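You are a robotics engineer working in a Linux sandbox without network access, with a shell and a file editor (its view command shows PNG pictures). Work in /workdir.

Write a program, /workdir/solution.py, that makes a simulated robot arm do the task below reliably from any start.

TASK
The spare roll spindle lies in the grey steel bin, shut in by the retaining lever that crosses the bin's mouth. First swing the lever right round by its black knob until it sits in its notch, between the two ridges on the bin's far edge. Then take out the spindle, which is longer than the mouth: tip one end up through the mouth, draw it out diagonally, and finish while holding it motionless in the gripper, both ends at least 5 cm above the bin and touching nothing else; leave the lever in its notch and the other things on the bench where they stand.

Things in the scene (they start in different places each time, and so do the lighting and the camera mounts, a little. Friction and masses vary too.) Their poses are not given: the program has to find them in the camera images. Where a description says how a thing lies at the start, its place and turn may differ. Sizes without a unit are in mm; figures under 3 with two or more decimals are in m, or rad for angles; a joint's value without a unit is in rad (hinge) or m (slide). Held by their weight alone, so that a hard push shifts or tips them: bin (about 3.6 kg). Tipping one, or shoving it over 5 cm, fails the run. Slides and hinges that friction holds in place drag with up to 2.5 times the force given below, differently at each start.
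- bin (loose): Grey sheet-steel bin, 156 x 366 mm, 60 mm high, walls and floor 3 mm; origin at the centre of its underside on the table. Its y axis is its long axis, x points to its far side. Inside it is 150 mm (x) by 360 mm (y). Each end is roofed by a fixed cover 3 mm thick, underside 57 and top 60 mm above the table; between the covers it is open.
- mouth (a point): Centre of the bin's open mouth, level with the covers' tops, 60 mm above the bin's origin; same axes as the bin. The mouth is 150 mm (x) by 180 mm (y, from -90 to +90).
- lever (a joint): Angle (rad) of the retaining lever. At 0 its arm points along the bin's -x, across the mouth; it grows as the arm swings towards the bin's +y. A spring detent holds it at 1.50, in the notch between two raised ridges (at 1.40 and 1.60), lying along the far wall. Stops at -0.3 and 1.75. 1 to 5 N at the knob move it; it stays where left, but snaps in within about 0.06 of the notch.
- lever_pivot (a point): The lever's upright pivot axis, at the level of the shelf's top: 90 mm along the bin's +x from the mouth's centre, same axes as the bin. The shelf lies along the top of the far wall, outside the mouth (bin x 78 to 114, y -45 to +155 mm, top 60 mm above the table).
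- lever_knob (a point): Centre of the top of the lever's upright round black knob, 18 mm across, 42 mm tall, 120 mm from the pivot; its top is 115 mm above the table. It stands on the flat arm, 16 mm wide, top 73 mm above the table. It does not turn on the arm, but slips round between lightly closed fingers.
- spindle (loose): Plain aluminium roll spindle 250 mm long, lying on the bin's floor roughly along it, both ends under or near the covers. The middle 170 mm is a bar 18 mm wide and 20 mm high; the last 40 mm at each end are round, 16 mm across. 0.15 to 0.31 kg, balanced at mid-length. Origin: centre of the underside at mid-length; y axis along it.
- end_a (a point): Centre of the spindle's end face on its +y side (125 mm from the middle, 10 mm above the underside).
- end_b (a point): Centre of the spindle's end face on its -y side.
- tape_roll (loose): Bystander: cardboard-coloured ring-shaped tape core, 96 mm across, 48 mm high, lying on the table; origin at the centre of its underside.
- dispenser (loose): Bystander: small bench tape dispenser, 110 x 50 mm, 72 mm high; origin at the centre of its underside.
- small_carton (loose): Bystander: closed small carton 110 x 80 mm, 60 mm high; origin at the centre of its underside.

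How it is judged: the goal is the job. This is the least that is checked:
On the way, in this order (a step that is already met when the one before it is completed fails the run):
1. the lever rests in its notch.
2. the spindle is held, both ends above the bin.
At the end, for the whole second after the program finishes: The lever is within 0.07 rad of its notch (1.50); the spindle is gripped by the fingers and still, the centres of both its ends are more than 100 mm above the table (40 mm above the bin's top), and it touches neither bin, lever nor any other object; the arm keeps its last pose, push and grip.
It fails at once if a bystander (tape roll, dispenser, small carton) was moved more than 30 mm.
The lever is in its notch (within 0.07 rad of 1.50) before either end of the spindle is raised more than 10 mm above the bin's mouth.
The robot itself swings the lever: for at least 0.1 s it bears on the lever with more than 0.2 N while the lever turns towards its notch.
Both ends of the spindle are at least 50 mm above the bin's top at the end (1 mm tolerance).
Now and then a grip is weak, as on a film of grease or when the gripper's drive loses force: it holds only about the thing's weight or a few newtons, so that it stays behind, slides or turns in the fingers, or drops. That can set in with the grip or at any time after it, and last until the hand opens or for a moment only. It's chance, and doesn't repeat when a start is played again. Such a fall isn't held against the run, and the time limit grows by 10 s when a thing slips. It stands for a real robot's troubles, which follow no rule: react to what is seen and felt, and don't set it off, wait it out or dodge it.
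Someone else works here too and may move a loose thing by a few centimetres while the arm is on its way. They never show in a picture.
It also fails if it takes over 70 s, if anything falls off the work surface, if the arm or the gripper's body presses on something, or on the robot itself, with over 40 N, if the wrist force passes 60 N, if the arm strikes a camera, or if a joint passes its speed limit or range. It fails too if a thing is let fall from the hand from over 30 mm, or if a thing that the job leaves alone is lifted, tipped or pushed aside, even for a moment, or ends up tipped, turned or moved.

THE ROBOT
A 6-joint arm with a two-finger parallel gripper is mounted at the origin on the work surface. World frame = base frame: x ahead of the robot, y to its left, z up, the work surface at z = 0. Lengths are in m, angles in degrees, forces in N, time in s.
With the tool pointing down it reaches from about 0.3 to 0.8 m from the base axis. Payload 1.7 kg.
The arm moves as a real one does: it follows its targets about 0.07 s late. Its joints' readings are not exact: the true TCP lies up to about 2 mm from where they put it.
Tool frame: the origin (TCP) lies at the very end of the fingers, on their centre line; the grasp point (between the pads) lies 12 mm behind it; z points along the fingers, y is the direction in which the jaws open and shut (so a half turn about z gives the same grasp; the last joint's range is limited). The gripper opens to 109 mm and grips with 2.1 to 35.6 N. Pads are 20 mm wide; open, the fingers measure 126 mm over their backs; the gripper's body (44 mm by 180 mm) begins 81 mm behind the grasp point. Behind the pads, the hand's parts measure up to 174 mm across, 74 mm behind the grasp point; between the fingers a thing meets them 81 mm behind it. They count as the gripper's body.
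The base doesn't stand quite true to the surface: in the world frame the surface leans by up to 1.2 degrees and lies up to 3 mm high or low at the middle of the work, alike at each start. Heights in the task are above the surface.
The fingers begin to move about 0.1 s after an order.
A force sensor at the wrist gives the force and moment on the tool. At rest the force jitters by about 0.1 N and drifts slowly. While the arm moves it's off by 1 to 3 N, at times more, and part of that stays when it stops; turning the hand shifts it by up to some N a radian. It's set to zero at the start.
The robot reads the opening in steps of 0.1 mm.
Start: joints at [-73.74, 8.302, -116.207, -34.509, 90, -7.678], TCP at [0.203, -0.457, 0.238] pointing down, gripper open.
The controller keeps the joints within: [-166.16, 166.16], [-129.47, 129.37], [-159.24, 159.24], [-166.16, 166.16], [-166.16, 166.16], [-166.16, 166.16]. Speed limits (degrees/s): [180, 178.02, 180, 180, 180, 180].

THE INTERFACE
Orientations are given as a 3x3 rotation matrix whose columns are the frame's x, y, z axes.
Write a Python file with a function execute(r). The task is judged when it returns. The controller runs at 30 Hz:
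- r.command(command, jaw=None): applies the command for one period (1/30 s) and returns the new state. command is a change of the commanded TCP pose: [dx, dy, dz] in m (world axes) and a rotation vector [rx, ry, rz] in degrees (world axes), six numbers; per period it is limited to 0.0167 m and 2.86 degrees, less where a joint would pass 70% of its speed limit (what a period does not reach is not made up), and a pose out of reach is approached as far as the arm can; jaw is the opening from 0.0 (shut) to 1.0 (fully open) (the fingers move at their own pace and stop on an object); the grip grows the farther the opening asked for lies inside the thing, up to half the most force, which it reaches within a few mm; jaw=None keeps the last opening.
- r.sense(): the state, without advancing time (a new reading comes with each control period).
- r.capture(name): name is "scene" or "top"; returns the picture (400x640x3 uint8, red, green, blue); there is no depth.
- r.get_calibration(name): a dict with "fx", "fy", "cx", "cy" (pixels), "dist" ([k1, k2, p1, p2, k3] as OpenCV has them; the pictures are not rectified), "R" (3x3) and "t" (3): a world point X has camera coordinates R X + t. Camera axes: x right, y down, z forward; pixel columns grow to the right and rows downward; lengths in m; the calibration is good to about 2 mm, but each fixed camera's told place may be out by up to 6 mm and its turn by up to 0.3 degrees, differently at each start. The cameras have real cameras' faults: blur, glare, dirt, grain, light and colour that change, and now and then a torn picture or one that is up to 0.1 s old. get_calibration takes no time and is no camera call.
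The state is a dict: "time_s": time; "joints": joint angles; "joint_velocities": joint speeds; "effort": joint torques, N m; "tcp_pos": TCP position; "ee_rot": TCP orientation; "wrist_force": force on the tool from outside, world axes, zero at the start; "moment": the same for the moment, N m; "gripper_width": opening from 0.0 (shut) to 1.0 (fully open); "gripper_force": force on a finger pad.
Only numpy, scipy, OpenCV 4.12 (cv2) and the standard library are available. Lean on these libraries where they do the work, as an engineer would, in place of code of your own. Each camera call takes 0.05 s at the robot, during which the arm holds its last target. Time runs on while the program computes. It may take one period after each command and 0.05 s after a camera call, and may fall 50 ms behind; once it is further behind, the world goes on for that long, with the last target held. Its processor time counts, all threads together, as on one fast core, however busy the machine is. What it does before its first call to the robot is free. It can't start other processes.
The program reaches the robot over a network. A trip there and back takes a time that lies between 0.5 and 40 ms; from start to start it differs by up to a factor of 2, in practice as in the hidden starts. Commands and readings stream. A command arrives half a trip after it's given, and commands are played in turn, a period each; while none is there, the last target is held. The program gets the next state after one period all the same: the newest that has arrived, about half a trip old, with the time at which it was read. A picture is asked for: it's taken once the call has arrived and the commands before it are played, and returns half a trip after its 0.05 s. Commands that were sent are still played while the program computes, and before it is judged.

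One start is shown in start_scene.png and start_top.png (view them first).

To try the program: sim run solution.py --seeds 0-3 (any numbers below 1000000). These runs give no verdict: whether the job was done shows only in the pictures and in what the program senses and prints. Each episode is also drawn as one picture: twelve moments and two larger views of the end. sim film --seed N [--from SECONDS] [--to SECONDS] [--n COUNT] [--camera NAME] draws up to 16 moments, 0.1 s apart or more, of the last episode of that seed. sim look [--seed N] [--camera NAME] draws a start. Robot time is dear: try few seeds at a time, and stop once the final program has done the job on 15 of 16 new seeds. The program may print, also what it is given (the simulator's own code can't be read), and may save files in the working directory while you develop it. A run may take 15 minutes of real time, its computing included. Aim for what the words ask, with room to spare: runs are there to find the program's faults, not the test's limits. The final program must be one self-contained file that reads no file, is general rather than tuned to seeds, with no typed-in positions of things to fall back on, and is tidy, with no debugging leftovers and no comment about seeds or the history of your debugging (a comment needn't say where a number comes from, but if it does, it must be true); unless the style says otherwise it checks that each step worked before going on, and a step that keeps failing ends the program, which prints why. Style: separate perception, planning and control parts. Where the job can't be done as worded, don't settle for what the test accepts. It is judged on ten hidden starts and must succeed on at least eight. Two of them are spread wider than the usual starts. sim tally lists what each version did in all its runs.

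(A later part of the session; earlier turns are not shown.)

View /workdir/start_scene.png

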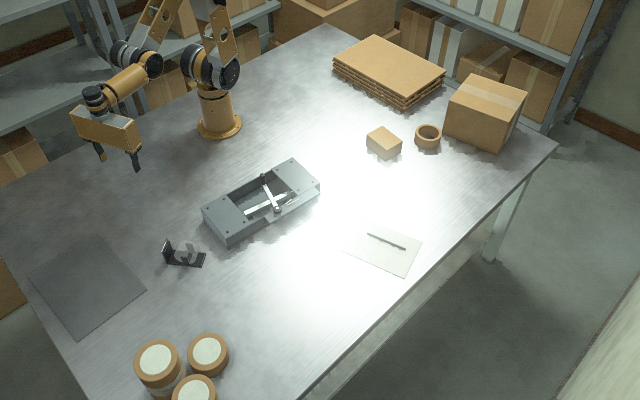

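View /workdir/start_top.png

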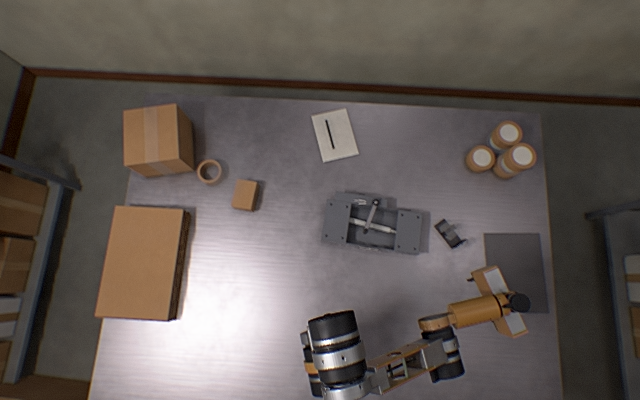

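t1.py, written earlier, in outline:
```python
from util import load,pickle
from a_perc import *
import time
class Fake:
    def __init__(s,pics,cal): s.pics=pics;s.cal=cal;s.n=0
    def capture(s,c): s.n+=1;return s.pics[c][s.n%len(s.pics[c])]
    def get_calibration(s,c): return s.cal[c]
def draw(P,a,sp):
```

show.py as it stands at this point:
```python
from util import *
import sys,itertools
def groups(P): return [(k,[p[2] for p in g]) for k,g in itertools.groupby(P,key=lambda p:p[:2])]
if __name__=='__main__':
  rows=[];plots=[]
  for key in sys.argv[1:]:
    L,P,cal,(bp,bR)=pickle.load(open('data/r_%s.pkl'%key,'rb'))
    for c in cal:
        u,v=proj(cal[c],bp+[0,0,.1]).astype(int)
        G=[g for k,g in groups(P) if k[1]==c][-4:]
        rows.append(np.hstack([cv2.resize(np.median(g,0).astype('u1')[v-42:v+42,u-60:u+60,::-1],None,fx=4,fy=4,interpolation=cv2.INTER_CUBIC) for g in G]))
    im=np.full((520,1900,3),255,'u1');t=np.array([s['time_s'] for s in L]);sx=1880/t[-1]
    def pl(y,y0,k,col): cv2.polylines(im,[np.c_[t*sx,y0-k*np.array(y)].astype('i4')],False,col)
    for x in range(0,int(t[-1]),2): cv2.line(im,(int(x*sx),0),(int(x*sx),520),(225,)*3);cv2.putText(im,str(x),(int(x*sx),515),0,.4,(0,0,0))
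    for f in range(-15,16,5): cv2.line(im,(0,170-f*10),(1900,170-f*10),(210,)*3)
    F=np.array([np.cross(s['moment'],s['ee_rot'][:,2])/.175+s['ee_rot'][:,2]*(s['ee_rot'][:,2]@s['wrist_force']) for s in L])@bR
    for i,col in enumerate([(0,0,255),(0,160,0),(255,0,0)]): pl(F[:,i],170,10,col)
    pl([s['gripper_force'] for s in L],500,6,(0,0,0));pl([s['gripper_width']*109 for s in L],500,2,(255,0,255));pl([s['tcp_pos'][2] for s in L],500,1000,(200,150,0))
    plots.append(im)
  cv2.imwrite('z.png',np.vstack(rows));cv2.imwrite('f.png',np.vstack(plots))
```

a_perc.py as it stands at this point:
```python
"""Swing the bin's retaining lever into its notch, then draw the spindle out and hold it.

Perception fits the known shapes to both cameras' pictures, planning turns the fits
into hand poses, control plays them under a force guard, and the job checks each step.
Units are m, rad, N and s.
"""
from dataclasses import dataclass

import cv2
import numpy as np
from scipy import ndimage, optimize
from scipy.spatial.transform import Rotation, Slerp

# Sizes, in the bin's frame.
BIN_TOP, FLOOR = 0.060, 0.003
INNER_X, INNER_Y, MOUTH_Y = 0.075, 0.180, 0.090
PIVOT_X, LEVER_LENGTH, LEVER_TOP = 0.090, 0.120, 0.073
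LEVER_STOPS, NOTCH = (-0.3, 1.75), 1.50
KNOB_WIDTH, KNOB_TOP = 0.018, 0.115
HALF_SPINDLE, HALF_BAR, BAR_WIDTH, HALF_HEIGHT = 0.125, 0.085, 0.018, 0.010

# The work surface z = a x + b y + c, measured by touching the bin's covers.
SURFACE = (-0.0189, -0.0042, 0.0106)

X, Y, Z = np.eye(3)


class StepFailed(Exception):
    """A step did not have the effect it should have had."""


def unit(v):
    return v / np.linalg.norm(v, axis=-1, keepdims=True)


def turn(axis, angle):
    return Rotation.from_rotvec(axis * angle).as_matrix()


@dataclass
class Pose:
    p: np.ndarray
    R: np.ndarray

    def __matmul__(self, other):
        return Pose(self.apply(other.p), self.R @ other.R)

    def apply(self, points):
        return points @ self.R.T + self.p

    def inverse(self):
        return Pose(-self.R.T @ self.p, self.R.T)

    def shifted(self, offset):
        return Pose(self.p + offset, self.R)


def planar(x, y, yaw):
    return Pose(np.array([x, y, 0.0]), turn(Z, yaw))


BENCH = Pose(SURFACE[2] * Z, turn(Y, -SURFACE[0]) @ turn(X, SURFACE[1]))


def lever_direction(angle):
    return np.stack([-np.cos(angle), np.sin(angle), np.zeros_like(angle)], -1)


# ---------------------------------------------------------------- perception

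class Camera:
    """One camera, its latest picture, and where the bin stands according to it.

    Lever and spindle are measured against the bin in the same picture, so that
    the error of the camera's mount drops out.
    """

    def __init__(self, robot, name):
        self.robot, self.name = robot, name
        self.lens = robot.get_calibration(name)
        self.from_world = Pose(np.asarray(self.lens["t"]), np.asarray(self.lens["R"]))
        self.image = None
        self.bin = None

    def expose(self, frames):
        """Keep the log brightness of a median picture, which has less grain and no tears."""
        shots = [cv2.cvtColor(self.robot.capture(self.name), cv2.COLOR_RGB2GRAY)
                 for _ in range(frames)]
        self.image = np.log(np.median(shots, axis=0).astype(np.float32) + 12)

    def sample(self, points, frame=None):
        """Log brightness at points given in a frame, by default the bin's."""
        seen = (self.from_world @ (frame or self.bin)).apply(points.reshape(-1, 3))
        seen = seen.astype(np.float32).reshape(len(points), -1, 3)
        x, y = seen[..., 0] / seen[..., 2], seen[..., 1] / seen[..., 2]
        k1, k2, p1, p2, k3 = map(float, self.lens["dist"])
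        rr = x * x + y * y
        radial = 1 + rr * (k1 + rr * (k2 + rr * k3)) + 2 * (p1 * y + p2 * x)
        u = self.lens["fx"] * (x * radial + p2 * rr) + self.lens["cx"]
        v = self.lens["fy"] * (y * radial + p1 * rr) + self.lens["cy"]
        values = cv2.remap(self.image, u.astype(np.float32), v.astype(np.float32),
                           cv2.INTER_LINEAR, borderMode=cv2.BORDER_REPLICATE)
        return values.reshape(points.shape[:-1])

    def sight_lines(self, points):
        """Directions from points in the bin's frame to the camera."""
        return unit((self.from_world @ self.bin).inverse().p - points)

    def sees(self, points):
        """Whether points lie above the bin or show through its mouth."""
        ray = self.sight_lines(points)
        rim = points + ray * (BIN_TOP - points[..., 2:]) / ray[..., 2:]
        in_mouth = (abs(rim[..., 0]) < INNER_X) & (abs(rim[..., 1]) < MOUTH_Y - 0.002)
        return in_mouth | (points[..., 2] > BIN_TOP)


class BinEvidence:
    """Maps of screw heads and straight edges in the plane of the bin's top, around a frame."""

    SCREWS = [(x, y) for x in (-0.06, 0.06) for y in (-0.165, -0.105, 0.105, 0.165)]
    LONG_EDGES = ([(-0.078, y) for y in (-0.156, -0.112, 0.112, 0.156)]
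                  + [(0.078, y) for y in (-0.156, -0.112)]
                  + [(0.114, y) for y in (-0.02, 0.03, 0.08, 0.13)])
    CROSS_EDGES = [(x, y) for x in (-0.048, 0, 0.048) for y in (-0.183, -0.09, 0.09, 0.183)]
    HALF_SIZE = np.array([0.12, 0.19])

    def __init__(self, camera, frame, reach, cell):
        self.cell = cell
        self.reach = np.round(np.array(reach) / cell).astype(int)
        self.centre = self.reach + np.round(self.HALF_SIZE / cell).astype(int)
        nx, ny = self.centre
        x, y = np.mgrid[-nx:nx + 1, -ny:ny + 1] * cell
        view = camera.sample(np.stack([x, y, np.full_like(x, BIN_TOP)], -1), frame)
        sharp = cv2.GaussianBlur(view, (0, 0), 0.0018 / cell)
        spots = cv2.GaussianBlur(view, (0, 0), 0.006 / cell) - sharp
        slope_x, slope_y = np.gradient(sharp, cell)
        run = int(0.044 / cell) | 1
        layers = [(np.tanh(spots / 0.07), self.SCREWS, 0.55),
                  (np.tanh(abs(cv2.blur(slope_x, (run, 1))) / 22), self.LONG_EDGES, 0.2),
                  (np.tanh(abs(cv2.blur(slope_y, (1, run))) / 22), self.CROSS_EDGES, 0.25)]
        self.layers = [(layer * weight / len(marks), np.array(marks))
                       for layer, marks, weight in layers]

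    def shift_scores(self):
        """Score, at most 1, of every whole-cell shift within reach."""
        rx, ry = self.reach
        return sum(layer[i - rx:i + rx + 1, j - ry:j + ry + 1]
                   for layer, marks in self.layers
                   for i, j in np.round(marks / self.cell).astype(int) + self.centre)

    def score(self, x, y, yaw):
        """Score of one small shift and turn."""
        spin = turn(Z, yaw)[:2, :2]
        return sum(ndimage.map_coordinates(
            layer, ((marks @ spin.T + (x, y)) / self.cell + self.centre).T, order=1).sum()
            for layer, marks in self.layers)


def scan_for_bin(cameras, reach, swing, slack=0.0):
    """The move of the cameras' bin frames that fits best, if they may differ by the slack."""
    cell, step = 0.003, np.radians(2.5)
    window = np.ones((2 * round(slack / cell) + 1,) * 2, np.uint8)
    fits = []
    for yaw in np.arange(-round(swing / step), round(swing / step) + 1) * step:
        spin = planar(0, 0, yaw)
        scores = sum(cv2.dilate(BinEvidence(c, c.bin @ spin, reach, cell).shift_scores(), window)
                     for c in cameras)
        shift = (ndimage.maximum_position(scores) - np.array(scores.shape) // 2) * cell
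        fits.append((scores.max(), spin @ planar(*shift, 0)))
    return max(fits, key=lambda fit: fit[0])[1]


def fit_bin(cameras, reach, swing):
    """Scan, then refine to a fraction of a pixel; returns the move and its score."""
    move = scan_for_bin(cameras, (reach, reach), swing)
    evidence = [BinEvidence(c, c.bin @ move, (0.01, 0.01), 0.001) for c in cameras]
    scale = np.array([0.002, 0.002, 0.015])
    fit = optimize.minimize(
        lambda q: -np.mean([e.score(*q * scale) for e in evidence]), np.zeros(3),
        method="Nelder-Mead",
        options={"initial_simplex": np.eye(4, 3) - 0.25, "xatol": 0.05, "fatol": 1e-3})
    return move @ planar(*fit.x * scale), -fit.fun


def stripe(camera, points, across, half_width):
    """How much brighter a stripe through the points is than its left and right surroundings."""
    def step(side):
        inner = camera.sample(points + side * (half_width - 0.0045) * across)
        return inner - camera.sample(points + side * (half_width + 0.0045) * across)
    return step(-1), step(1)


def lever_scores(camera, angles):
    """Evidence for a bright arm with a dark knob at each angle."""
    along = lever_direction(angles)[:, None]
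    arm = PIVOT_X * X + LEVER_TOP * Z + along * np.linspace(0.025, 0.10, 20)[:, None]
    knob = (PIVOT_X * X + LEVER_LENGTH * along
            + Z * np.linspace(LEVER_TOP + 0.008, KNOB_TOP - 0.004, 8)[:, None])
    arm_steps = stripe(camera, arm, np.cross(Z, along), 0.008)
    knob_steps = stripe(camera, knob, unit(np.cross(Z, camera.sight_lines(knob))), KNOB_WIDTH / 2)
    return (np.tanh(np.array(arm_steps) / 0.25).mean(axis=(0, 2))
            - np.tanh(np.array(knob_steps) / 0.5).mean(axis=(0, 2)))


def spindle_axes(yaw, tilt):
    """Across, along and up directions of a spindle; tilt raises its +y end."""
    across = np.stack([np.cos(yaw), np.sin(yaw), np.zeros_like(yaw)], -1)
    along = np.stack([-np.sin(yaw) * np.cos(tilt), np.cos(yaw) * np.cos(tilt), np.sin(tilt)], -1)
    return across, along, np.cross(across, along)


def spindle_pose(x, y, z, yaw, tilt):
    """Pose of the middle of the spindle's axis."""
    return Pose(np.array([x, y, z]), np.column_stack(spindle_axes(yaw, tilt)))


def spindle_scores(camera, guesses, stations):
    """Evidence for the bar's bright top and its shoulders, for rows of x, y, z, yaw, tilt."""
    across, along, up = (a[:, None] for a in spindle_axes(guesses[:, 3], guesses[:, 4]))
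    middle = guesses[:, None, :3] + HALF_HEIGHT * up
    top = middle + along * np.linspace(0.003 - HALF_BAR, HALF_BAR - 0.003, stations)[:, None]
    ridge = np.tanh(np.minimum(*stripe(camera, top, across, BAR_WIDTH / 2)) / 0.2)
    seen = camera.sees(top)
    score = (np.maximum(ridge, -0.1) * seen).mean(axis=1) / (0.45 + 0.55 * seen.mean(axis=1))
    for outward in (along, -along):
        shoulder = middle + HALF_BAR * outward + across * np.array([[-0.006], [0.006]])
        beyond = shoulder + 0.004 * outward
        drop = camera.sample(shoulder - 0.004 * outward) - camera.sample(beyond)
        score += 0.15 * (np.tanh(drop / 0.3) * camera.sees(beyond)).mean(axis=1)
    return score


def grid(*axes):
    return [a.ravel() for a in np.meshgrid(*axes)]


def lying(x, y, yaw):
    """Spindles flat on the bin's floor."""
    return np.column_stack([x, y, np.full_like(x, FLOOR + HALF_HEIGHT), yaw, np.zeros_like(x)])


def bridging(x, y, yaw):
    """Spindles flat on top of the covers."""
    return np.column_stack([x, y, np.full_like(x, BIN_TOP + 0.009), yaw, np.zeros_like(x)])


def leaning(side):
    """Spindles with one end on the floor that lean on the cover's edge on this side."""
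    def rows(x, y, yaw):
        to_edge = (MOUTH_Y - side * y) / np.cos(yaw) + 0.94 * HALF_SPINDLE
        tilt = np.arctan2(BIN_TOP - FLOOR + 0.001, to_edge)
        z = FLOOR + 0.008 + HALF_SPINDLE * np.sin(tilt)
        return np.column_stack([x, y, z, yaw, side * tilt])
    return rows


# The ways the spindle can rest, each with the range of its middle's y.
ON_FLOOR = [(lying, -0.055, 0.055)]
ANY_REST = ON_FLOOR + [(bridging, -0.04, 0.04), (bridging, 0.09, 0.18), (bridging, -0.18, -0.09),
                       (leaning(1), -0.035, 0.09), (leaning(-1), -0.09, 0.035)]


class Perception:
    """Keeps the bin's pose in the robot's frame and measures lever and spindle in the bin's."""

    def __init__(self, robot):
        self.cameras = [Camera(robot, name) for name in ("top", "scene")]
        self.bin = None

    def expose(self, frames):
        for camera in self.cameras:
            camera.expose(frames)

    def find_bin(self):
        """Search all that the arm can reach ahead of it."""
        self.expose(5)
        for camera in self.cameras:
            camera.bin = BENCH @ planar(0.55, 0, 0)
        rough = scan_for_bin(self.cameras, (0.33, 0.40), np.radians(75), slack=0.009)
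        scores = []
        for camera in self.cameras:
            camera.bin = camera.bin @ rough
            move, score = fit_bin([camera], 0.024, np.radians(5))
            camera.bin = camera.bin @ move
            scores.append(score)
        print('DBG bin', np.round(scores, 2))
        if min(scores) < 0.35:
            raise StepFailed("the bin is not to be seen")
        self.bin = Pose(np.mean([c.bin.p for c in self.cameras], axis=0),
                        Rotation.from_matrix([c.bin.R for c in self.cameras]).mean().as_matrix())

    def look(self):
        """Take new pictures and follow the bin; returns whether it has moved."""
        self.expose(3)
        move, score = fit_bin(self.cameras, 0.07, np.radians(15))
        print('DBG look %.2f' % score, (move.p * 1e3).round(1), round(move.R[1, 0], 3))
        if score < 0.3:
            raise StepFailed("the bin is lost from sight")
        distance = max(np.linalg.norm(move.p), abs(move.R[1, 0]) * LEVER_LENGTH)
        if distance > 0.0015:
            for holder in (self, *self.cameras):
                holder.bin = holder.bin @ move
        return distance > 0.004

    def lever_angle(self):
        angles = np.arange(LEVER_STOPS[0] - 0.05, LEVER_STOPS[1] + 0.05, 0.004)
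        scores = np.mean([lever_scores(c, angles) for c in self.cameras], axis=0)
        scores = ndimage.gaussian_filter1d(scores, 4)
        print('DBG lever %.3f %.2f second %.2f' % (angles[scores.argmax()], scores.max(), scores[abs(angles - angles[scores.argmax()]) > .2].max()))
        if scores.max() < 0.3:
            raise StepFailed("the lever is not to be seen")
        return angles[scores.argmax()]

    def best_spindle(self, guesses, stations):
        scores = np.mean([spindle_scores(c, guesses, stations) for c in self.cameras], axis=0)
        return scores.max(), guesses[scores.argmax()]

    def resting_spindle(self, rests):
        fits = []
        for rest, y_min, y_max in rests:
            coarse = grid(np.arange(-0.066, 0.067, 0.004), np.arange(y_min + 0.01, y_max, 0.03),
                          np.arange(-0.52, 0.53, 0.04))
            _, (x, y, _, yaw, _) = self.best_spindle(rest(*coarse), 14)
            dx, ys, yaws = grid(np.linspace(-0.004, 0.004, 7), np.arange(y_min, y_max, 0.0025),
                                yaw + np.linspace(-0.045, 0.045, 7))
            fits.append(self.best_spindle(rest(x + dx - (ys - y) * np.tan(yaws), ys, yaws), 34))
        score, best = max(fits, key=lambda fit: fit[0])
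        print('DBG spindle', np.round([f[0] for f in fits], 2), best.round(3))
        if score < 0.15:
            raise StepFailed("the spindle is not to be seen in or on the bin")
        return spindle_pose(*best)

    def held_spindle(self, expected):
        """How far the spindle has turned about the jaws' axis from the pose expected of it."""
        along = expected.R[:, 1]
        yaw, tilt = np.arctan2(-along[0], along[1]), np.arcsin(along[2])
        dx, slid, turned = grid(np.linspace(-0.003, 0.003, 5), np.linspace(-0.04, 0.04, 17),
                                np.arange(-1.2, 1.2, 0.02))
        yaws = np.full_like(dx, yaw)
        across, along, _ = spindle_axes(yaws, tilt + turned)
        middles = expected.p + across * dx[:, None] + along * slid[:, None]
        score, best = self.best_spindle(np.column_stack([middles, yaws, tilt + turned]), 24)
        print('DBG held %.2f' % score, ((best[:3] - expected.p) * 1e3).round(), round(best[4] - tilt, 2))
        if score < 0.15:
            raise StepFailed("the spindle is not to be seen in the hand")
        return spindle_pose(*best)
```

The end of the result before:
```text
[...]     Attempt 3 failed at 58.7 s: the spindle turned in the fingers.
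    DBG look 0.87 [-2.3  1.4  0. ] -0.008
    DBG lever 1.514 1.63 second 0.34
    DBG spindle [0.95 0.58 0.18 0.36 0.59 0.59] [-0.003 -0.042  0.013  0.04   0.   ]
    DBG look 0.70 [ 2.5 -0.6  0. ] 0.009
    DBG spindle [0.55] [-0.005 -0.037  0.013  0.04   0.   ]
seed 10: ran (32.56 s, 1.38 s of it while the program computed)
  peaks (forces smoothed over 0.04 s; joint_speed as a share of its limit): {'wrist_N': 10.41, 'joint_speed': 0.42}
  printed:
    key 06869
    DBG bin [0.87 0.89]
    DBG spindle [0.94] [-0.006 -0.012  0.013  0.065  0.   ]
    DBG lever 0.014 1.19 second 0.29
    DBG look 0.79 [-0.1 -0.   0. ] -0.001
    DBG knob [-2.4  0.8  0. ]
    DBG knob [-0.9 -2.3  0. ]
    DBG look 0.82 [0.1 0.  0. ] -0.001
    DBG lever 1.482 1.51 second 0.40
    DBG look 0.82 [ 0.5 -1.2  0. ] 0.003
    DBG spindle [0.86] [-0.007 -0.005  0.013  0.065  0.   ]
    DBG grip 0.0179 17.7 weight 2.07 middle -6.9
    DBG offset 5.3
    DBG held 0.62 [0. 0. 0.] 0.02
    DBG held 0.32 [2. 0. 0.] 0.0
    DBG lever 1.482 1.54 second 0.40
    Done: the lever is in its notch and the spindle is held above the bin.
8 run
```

```bash
cd /workdir; cat > t2.py <<'E'
# collect every picture taken while the spindle was held, with the camera registration
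import sys,io,contextlib,glob
from t1 import *
from show import groups
exec(open('b_rest.py').read())
def collect():
    out=[]
    for f in sorted(glob.glob('data/r_*.pkl')):
        L,P,cal,(bp,bR)=pickle.load(open(f,'rb'));G=groups(P)
        F=Fake({'top':G[0][1],'scene':G[1][1]},cal);E=Perception(F)
        with contextlib.redirect_stdout(io.StringIO()):
            E.find_bin();done=set()
            for j in range(2,len(G)-1,2):
                s=L[G[j][0][0]-1];F.pics={'top':G[j][1],'scene':G[j+1][1]}
                if s['j']>0: E.look();continue
                h=Pose(bp,bR).inverse()@Pose(s['tcp_pos'],s['ee_rot'])
                if h.R[1,0]<0:h=h@HALF_TURN
                sp=h@hand_on_spindle(NO_TURN).inverse();kind=sp.p[2]>.1
                if kind not in done: out.append((f[7:12],kind,F.pics,cal,[(c.bin.p,c.bin.R) for c in E.cameras],(sp.p,sp.R)));done.add(kind)
    pickle.dump(out,open('held.pkl','wb'))
def cases():
    for key,kind,pics,cal,bins,sp in pickle.load(open('held.pkl','rb')):
        E=Perception(Fake(pics,cal));E.expose(3)
        for c,b in zip(E.cameras,bins):c.bin=Pose(*b)
        yield key,kind,E,Pose(*sp)
if __name__=='__main__':
    collect();L=[]
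    for key,kind,E,sp in cases():
        if (key,kind) in(('58081',0),('39076',0),('05424',1),('41895',1)): L+=draw(E,None,None)+draw(E,None,sp)
    sheet(L)
E
python3 t2.py; ls; grep -n "def held_spindle" a_perc.py
```

View /workdir/z.png

```text
a_perc.py
b_rest.py
c_dev.py
data
dev.py
ex.py
f.png
grab.py
held.pkl
o_scene.png
o_top.png
p1.py
pics
poses.pkl
show.py
start_scene.png
start_top.png
t1.py
t2.py
util.py
z.png
333:    def held_spindle(self, expected):
```

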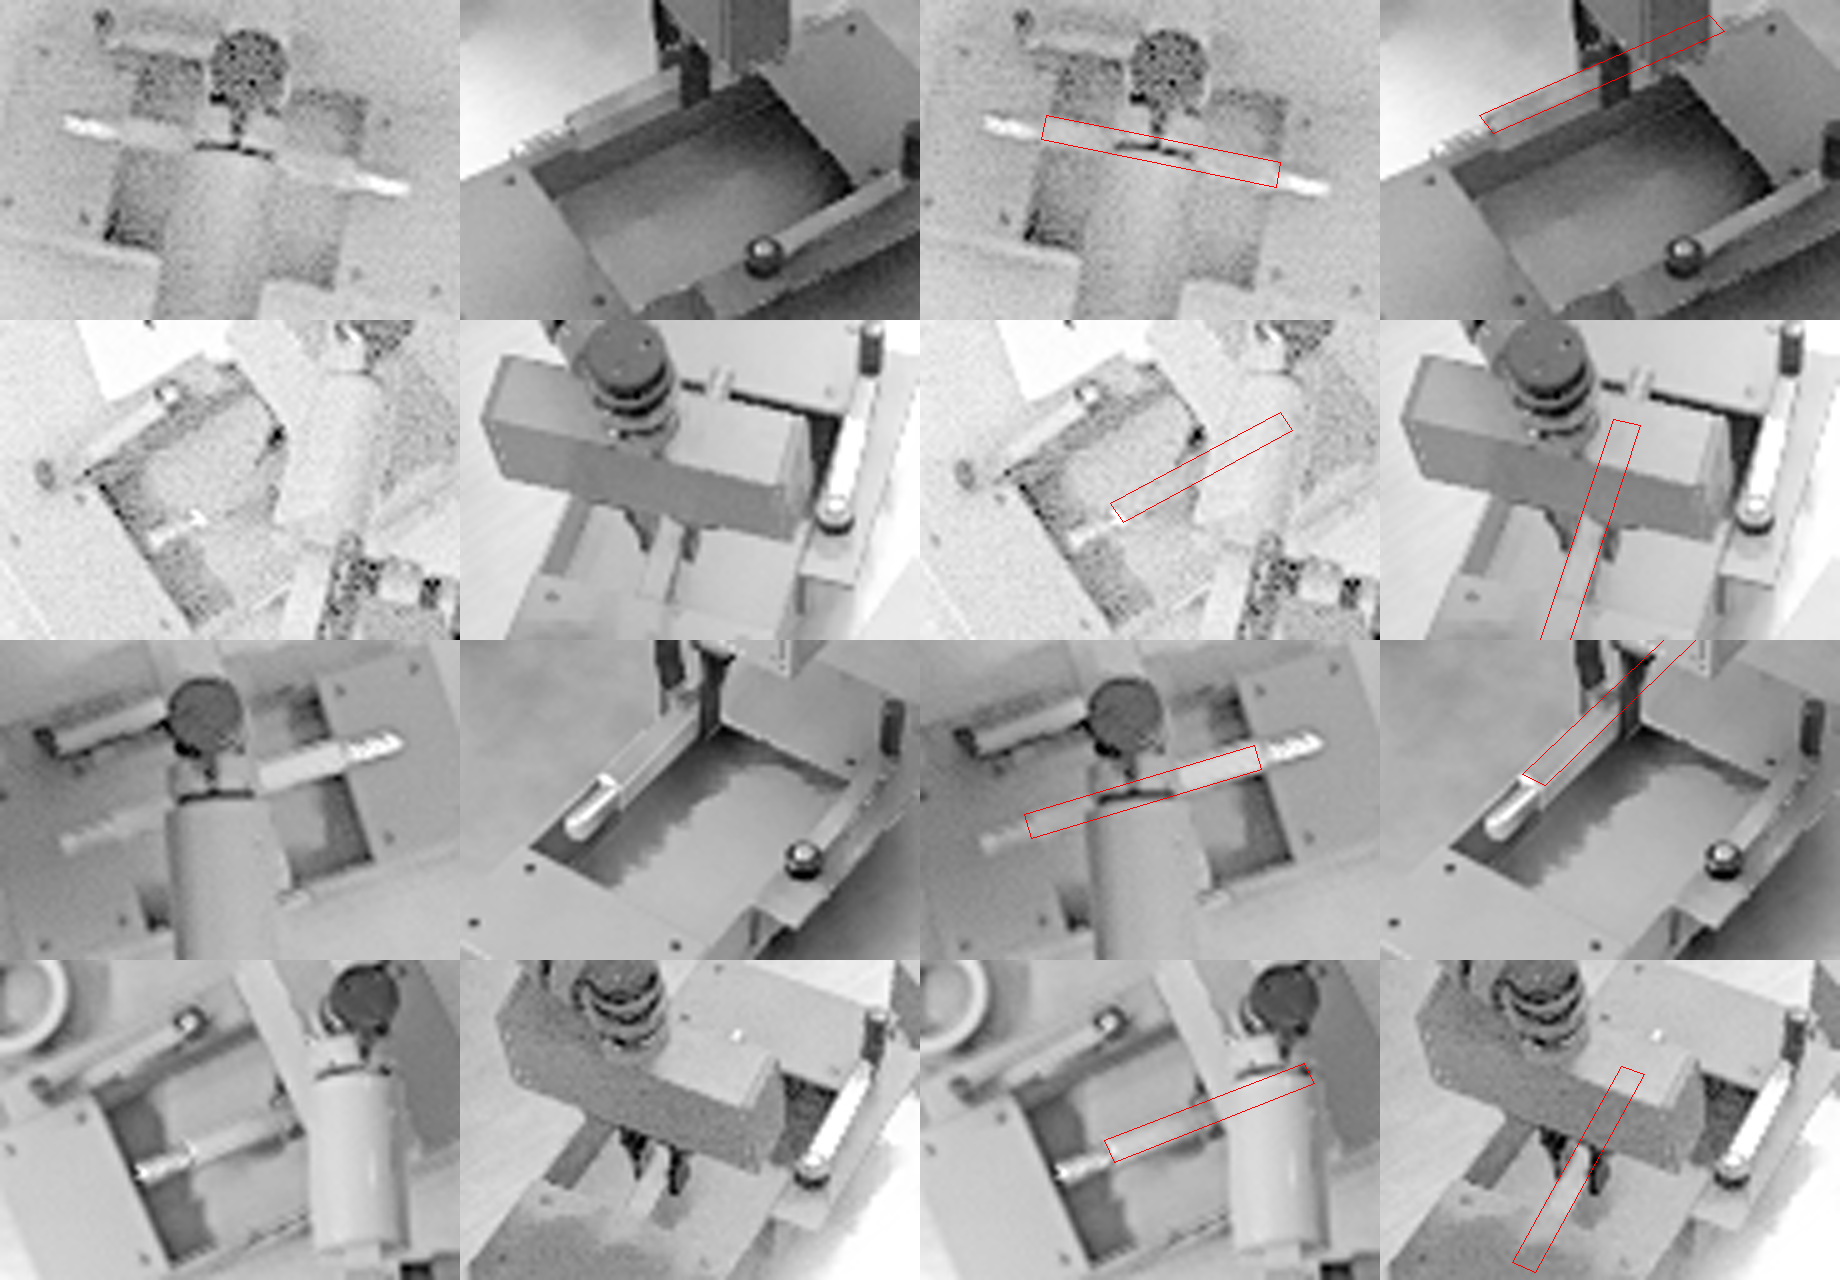

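```bash
cd /workdir; cat > t3.py <<'E'
from t2 import *
np.set_printoptions(linewidth=200,precision=2,suppress=True)
def end_scores(camera, guesses):
    _, along, _ = (a[:, None] for a in spindle_axes(guesses[:, 3], guesses[:, 4]))
    reach = np.linspace(0.065, HALF_SPINDLE - 0.003, 12)
    axis = guesses[:, None, :3] + along * np.r_[-reach, reach][:, None]
    across = unit(np.cross(along, camera.sight_lines(axis)))
    ridge = np.minimum(*stripe(camera, axis, across, 0.007))
    return np.tanh(np.maximum(ridge, -0.02) / 0.15).mean(axis=1)
for key,kind,E,sp in cases():
    if not kind: continue
    dx,slid,t=grid(np.linspace(-.004,.004,5),np.linspace(-.01,.01,3),np.arange(-1.2,1.2,.03))
    ac,al,_=spindle_axes(0*t,t);G=np.column_stack([sp.p+ac*dx[:,None]+al*slid[:,None],0*t,t])
    S=np.mean([end_scores(c,G) for c in E.cameras],0)
    print(key,round(t[S.argmax()],2),np.array([S[abs(t)<.4].max(),S[abs(t)>.4].max()]))
E
python3 t3.py
```

```text
05424 -0.12 [0.44 0.24]
06372 0.03 [0.45 0.27]
06869 -0.15 [0.39 0.19]
10608 0.09 [0.51 0.14]
15349 -0.06 [0.69 0.18]
20638 -0.12 [0.3  0.09]
41895 0.03 [0.67 0.22]
44665 0.0 [0.32 0.09]
53305 0.06 [0.39 0.16]
```

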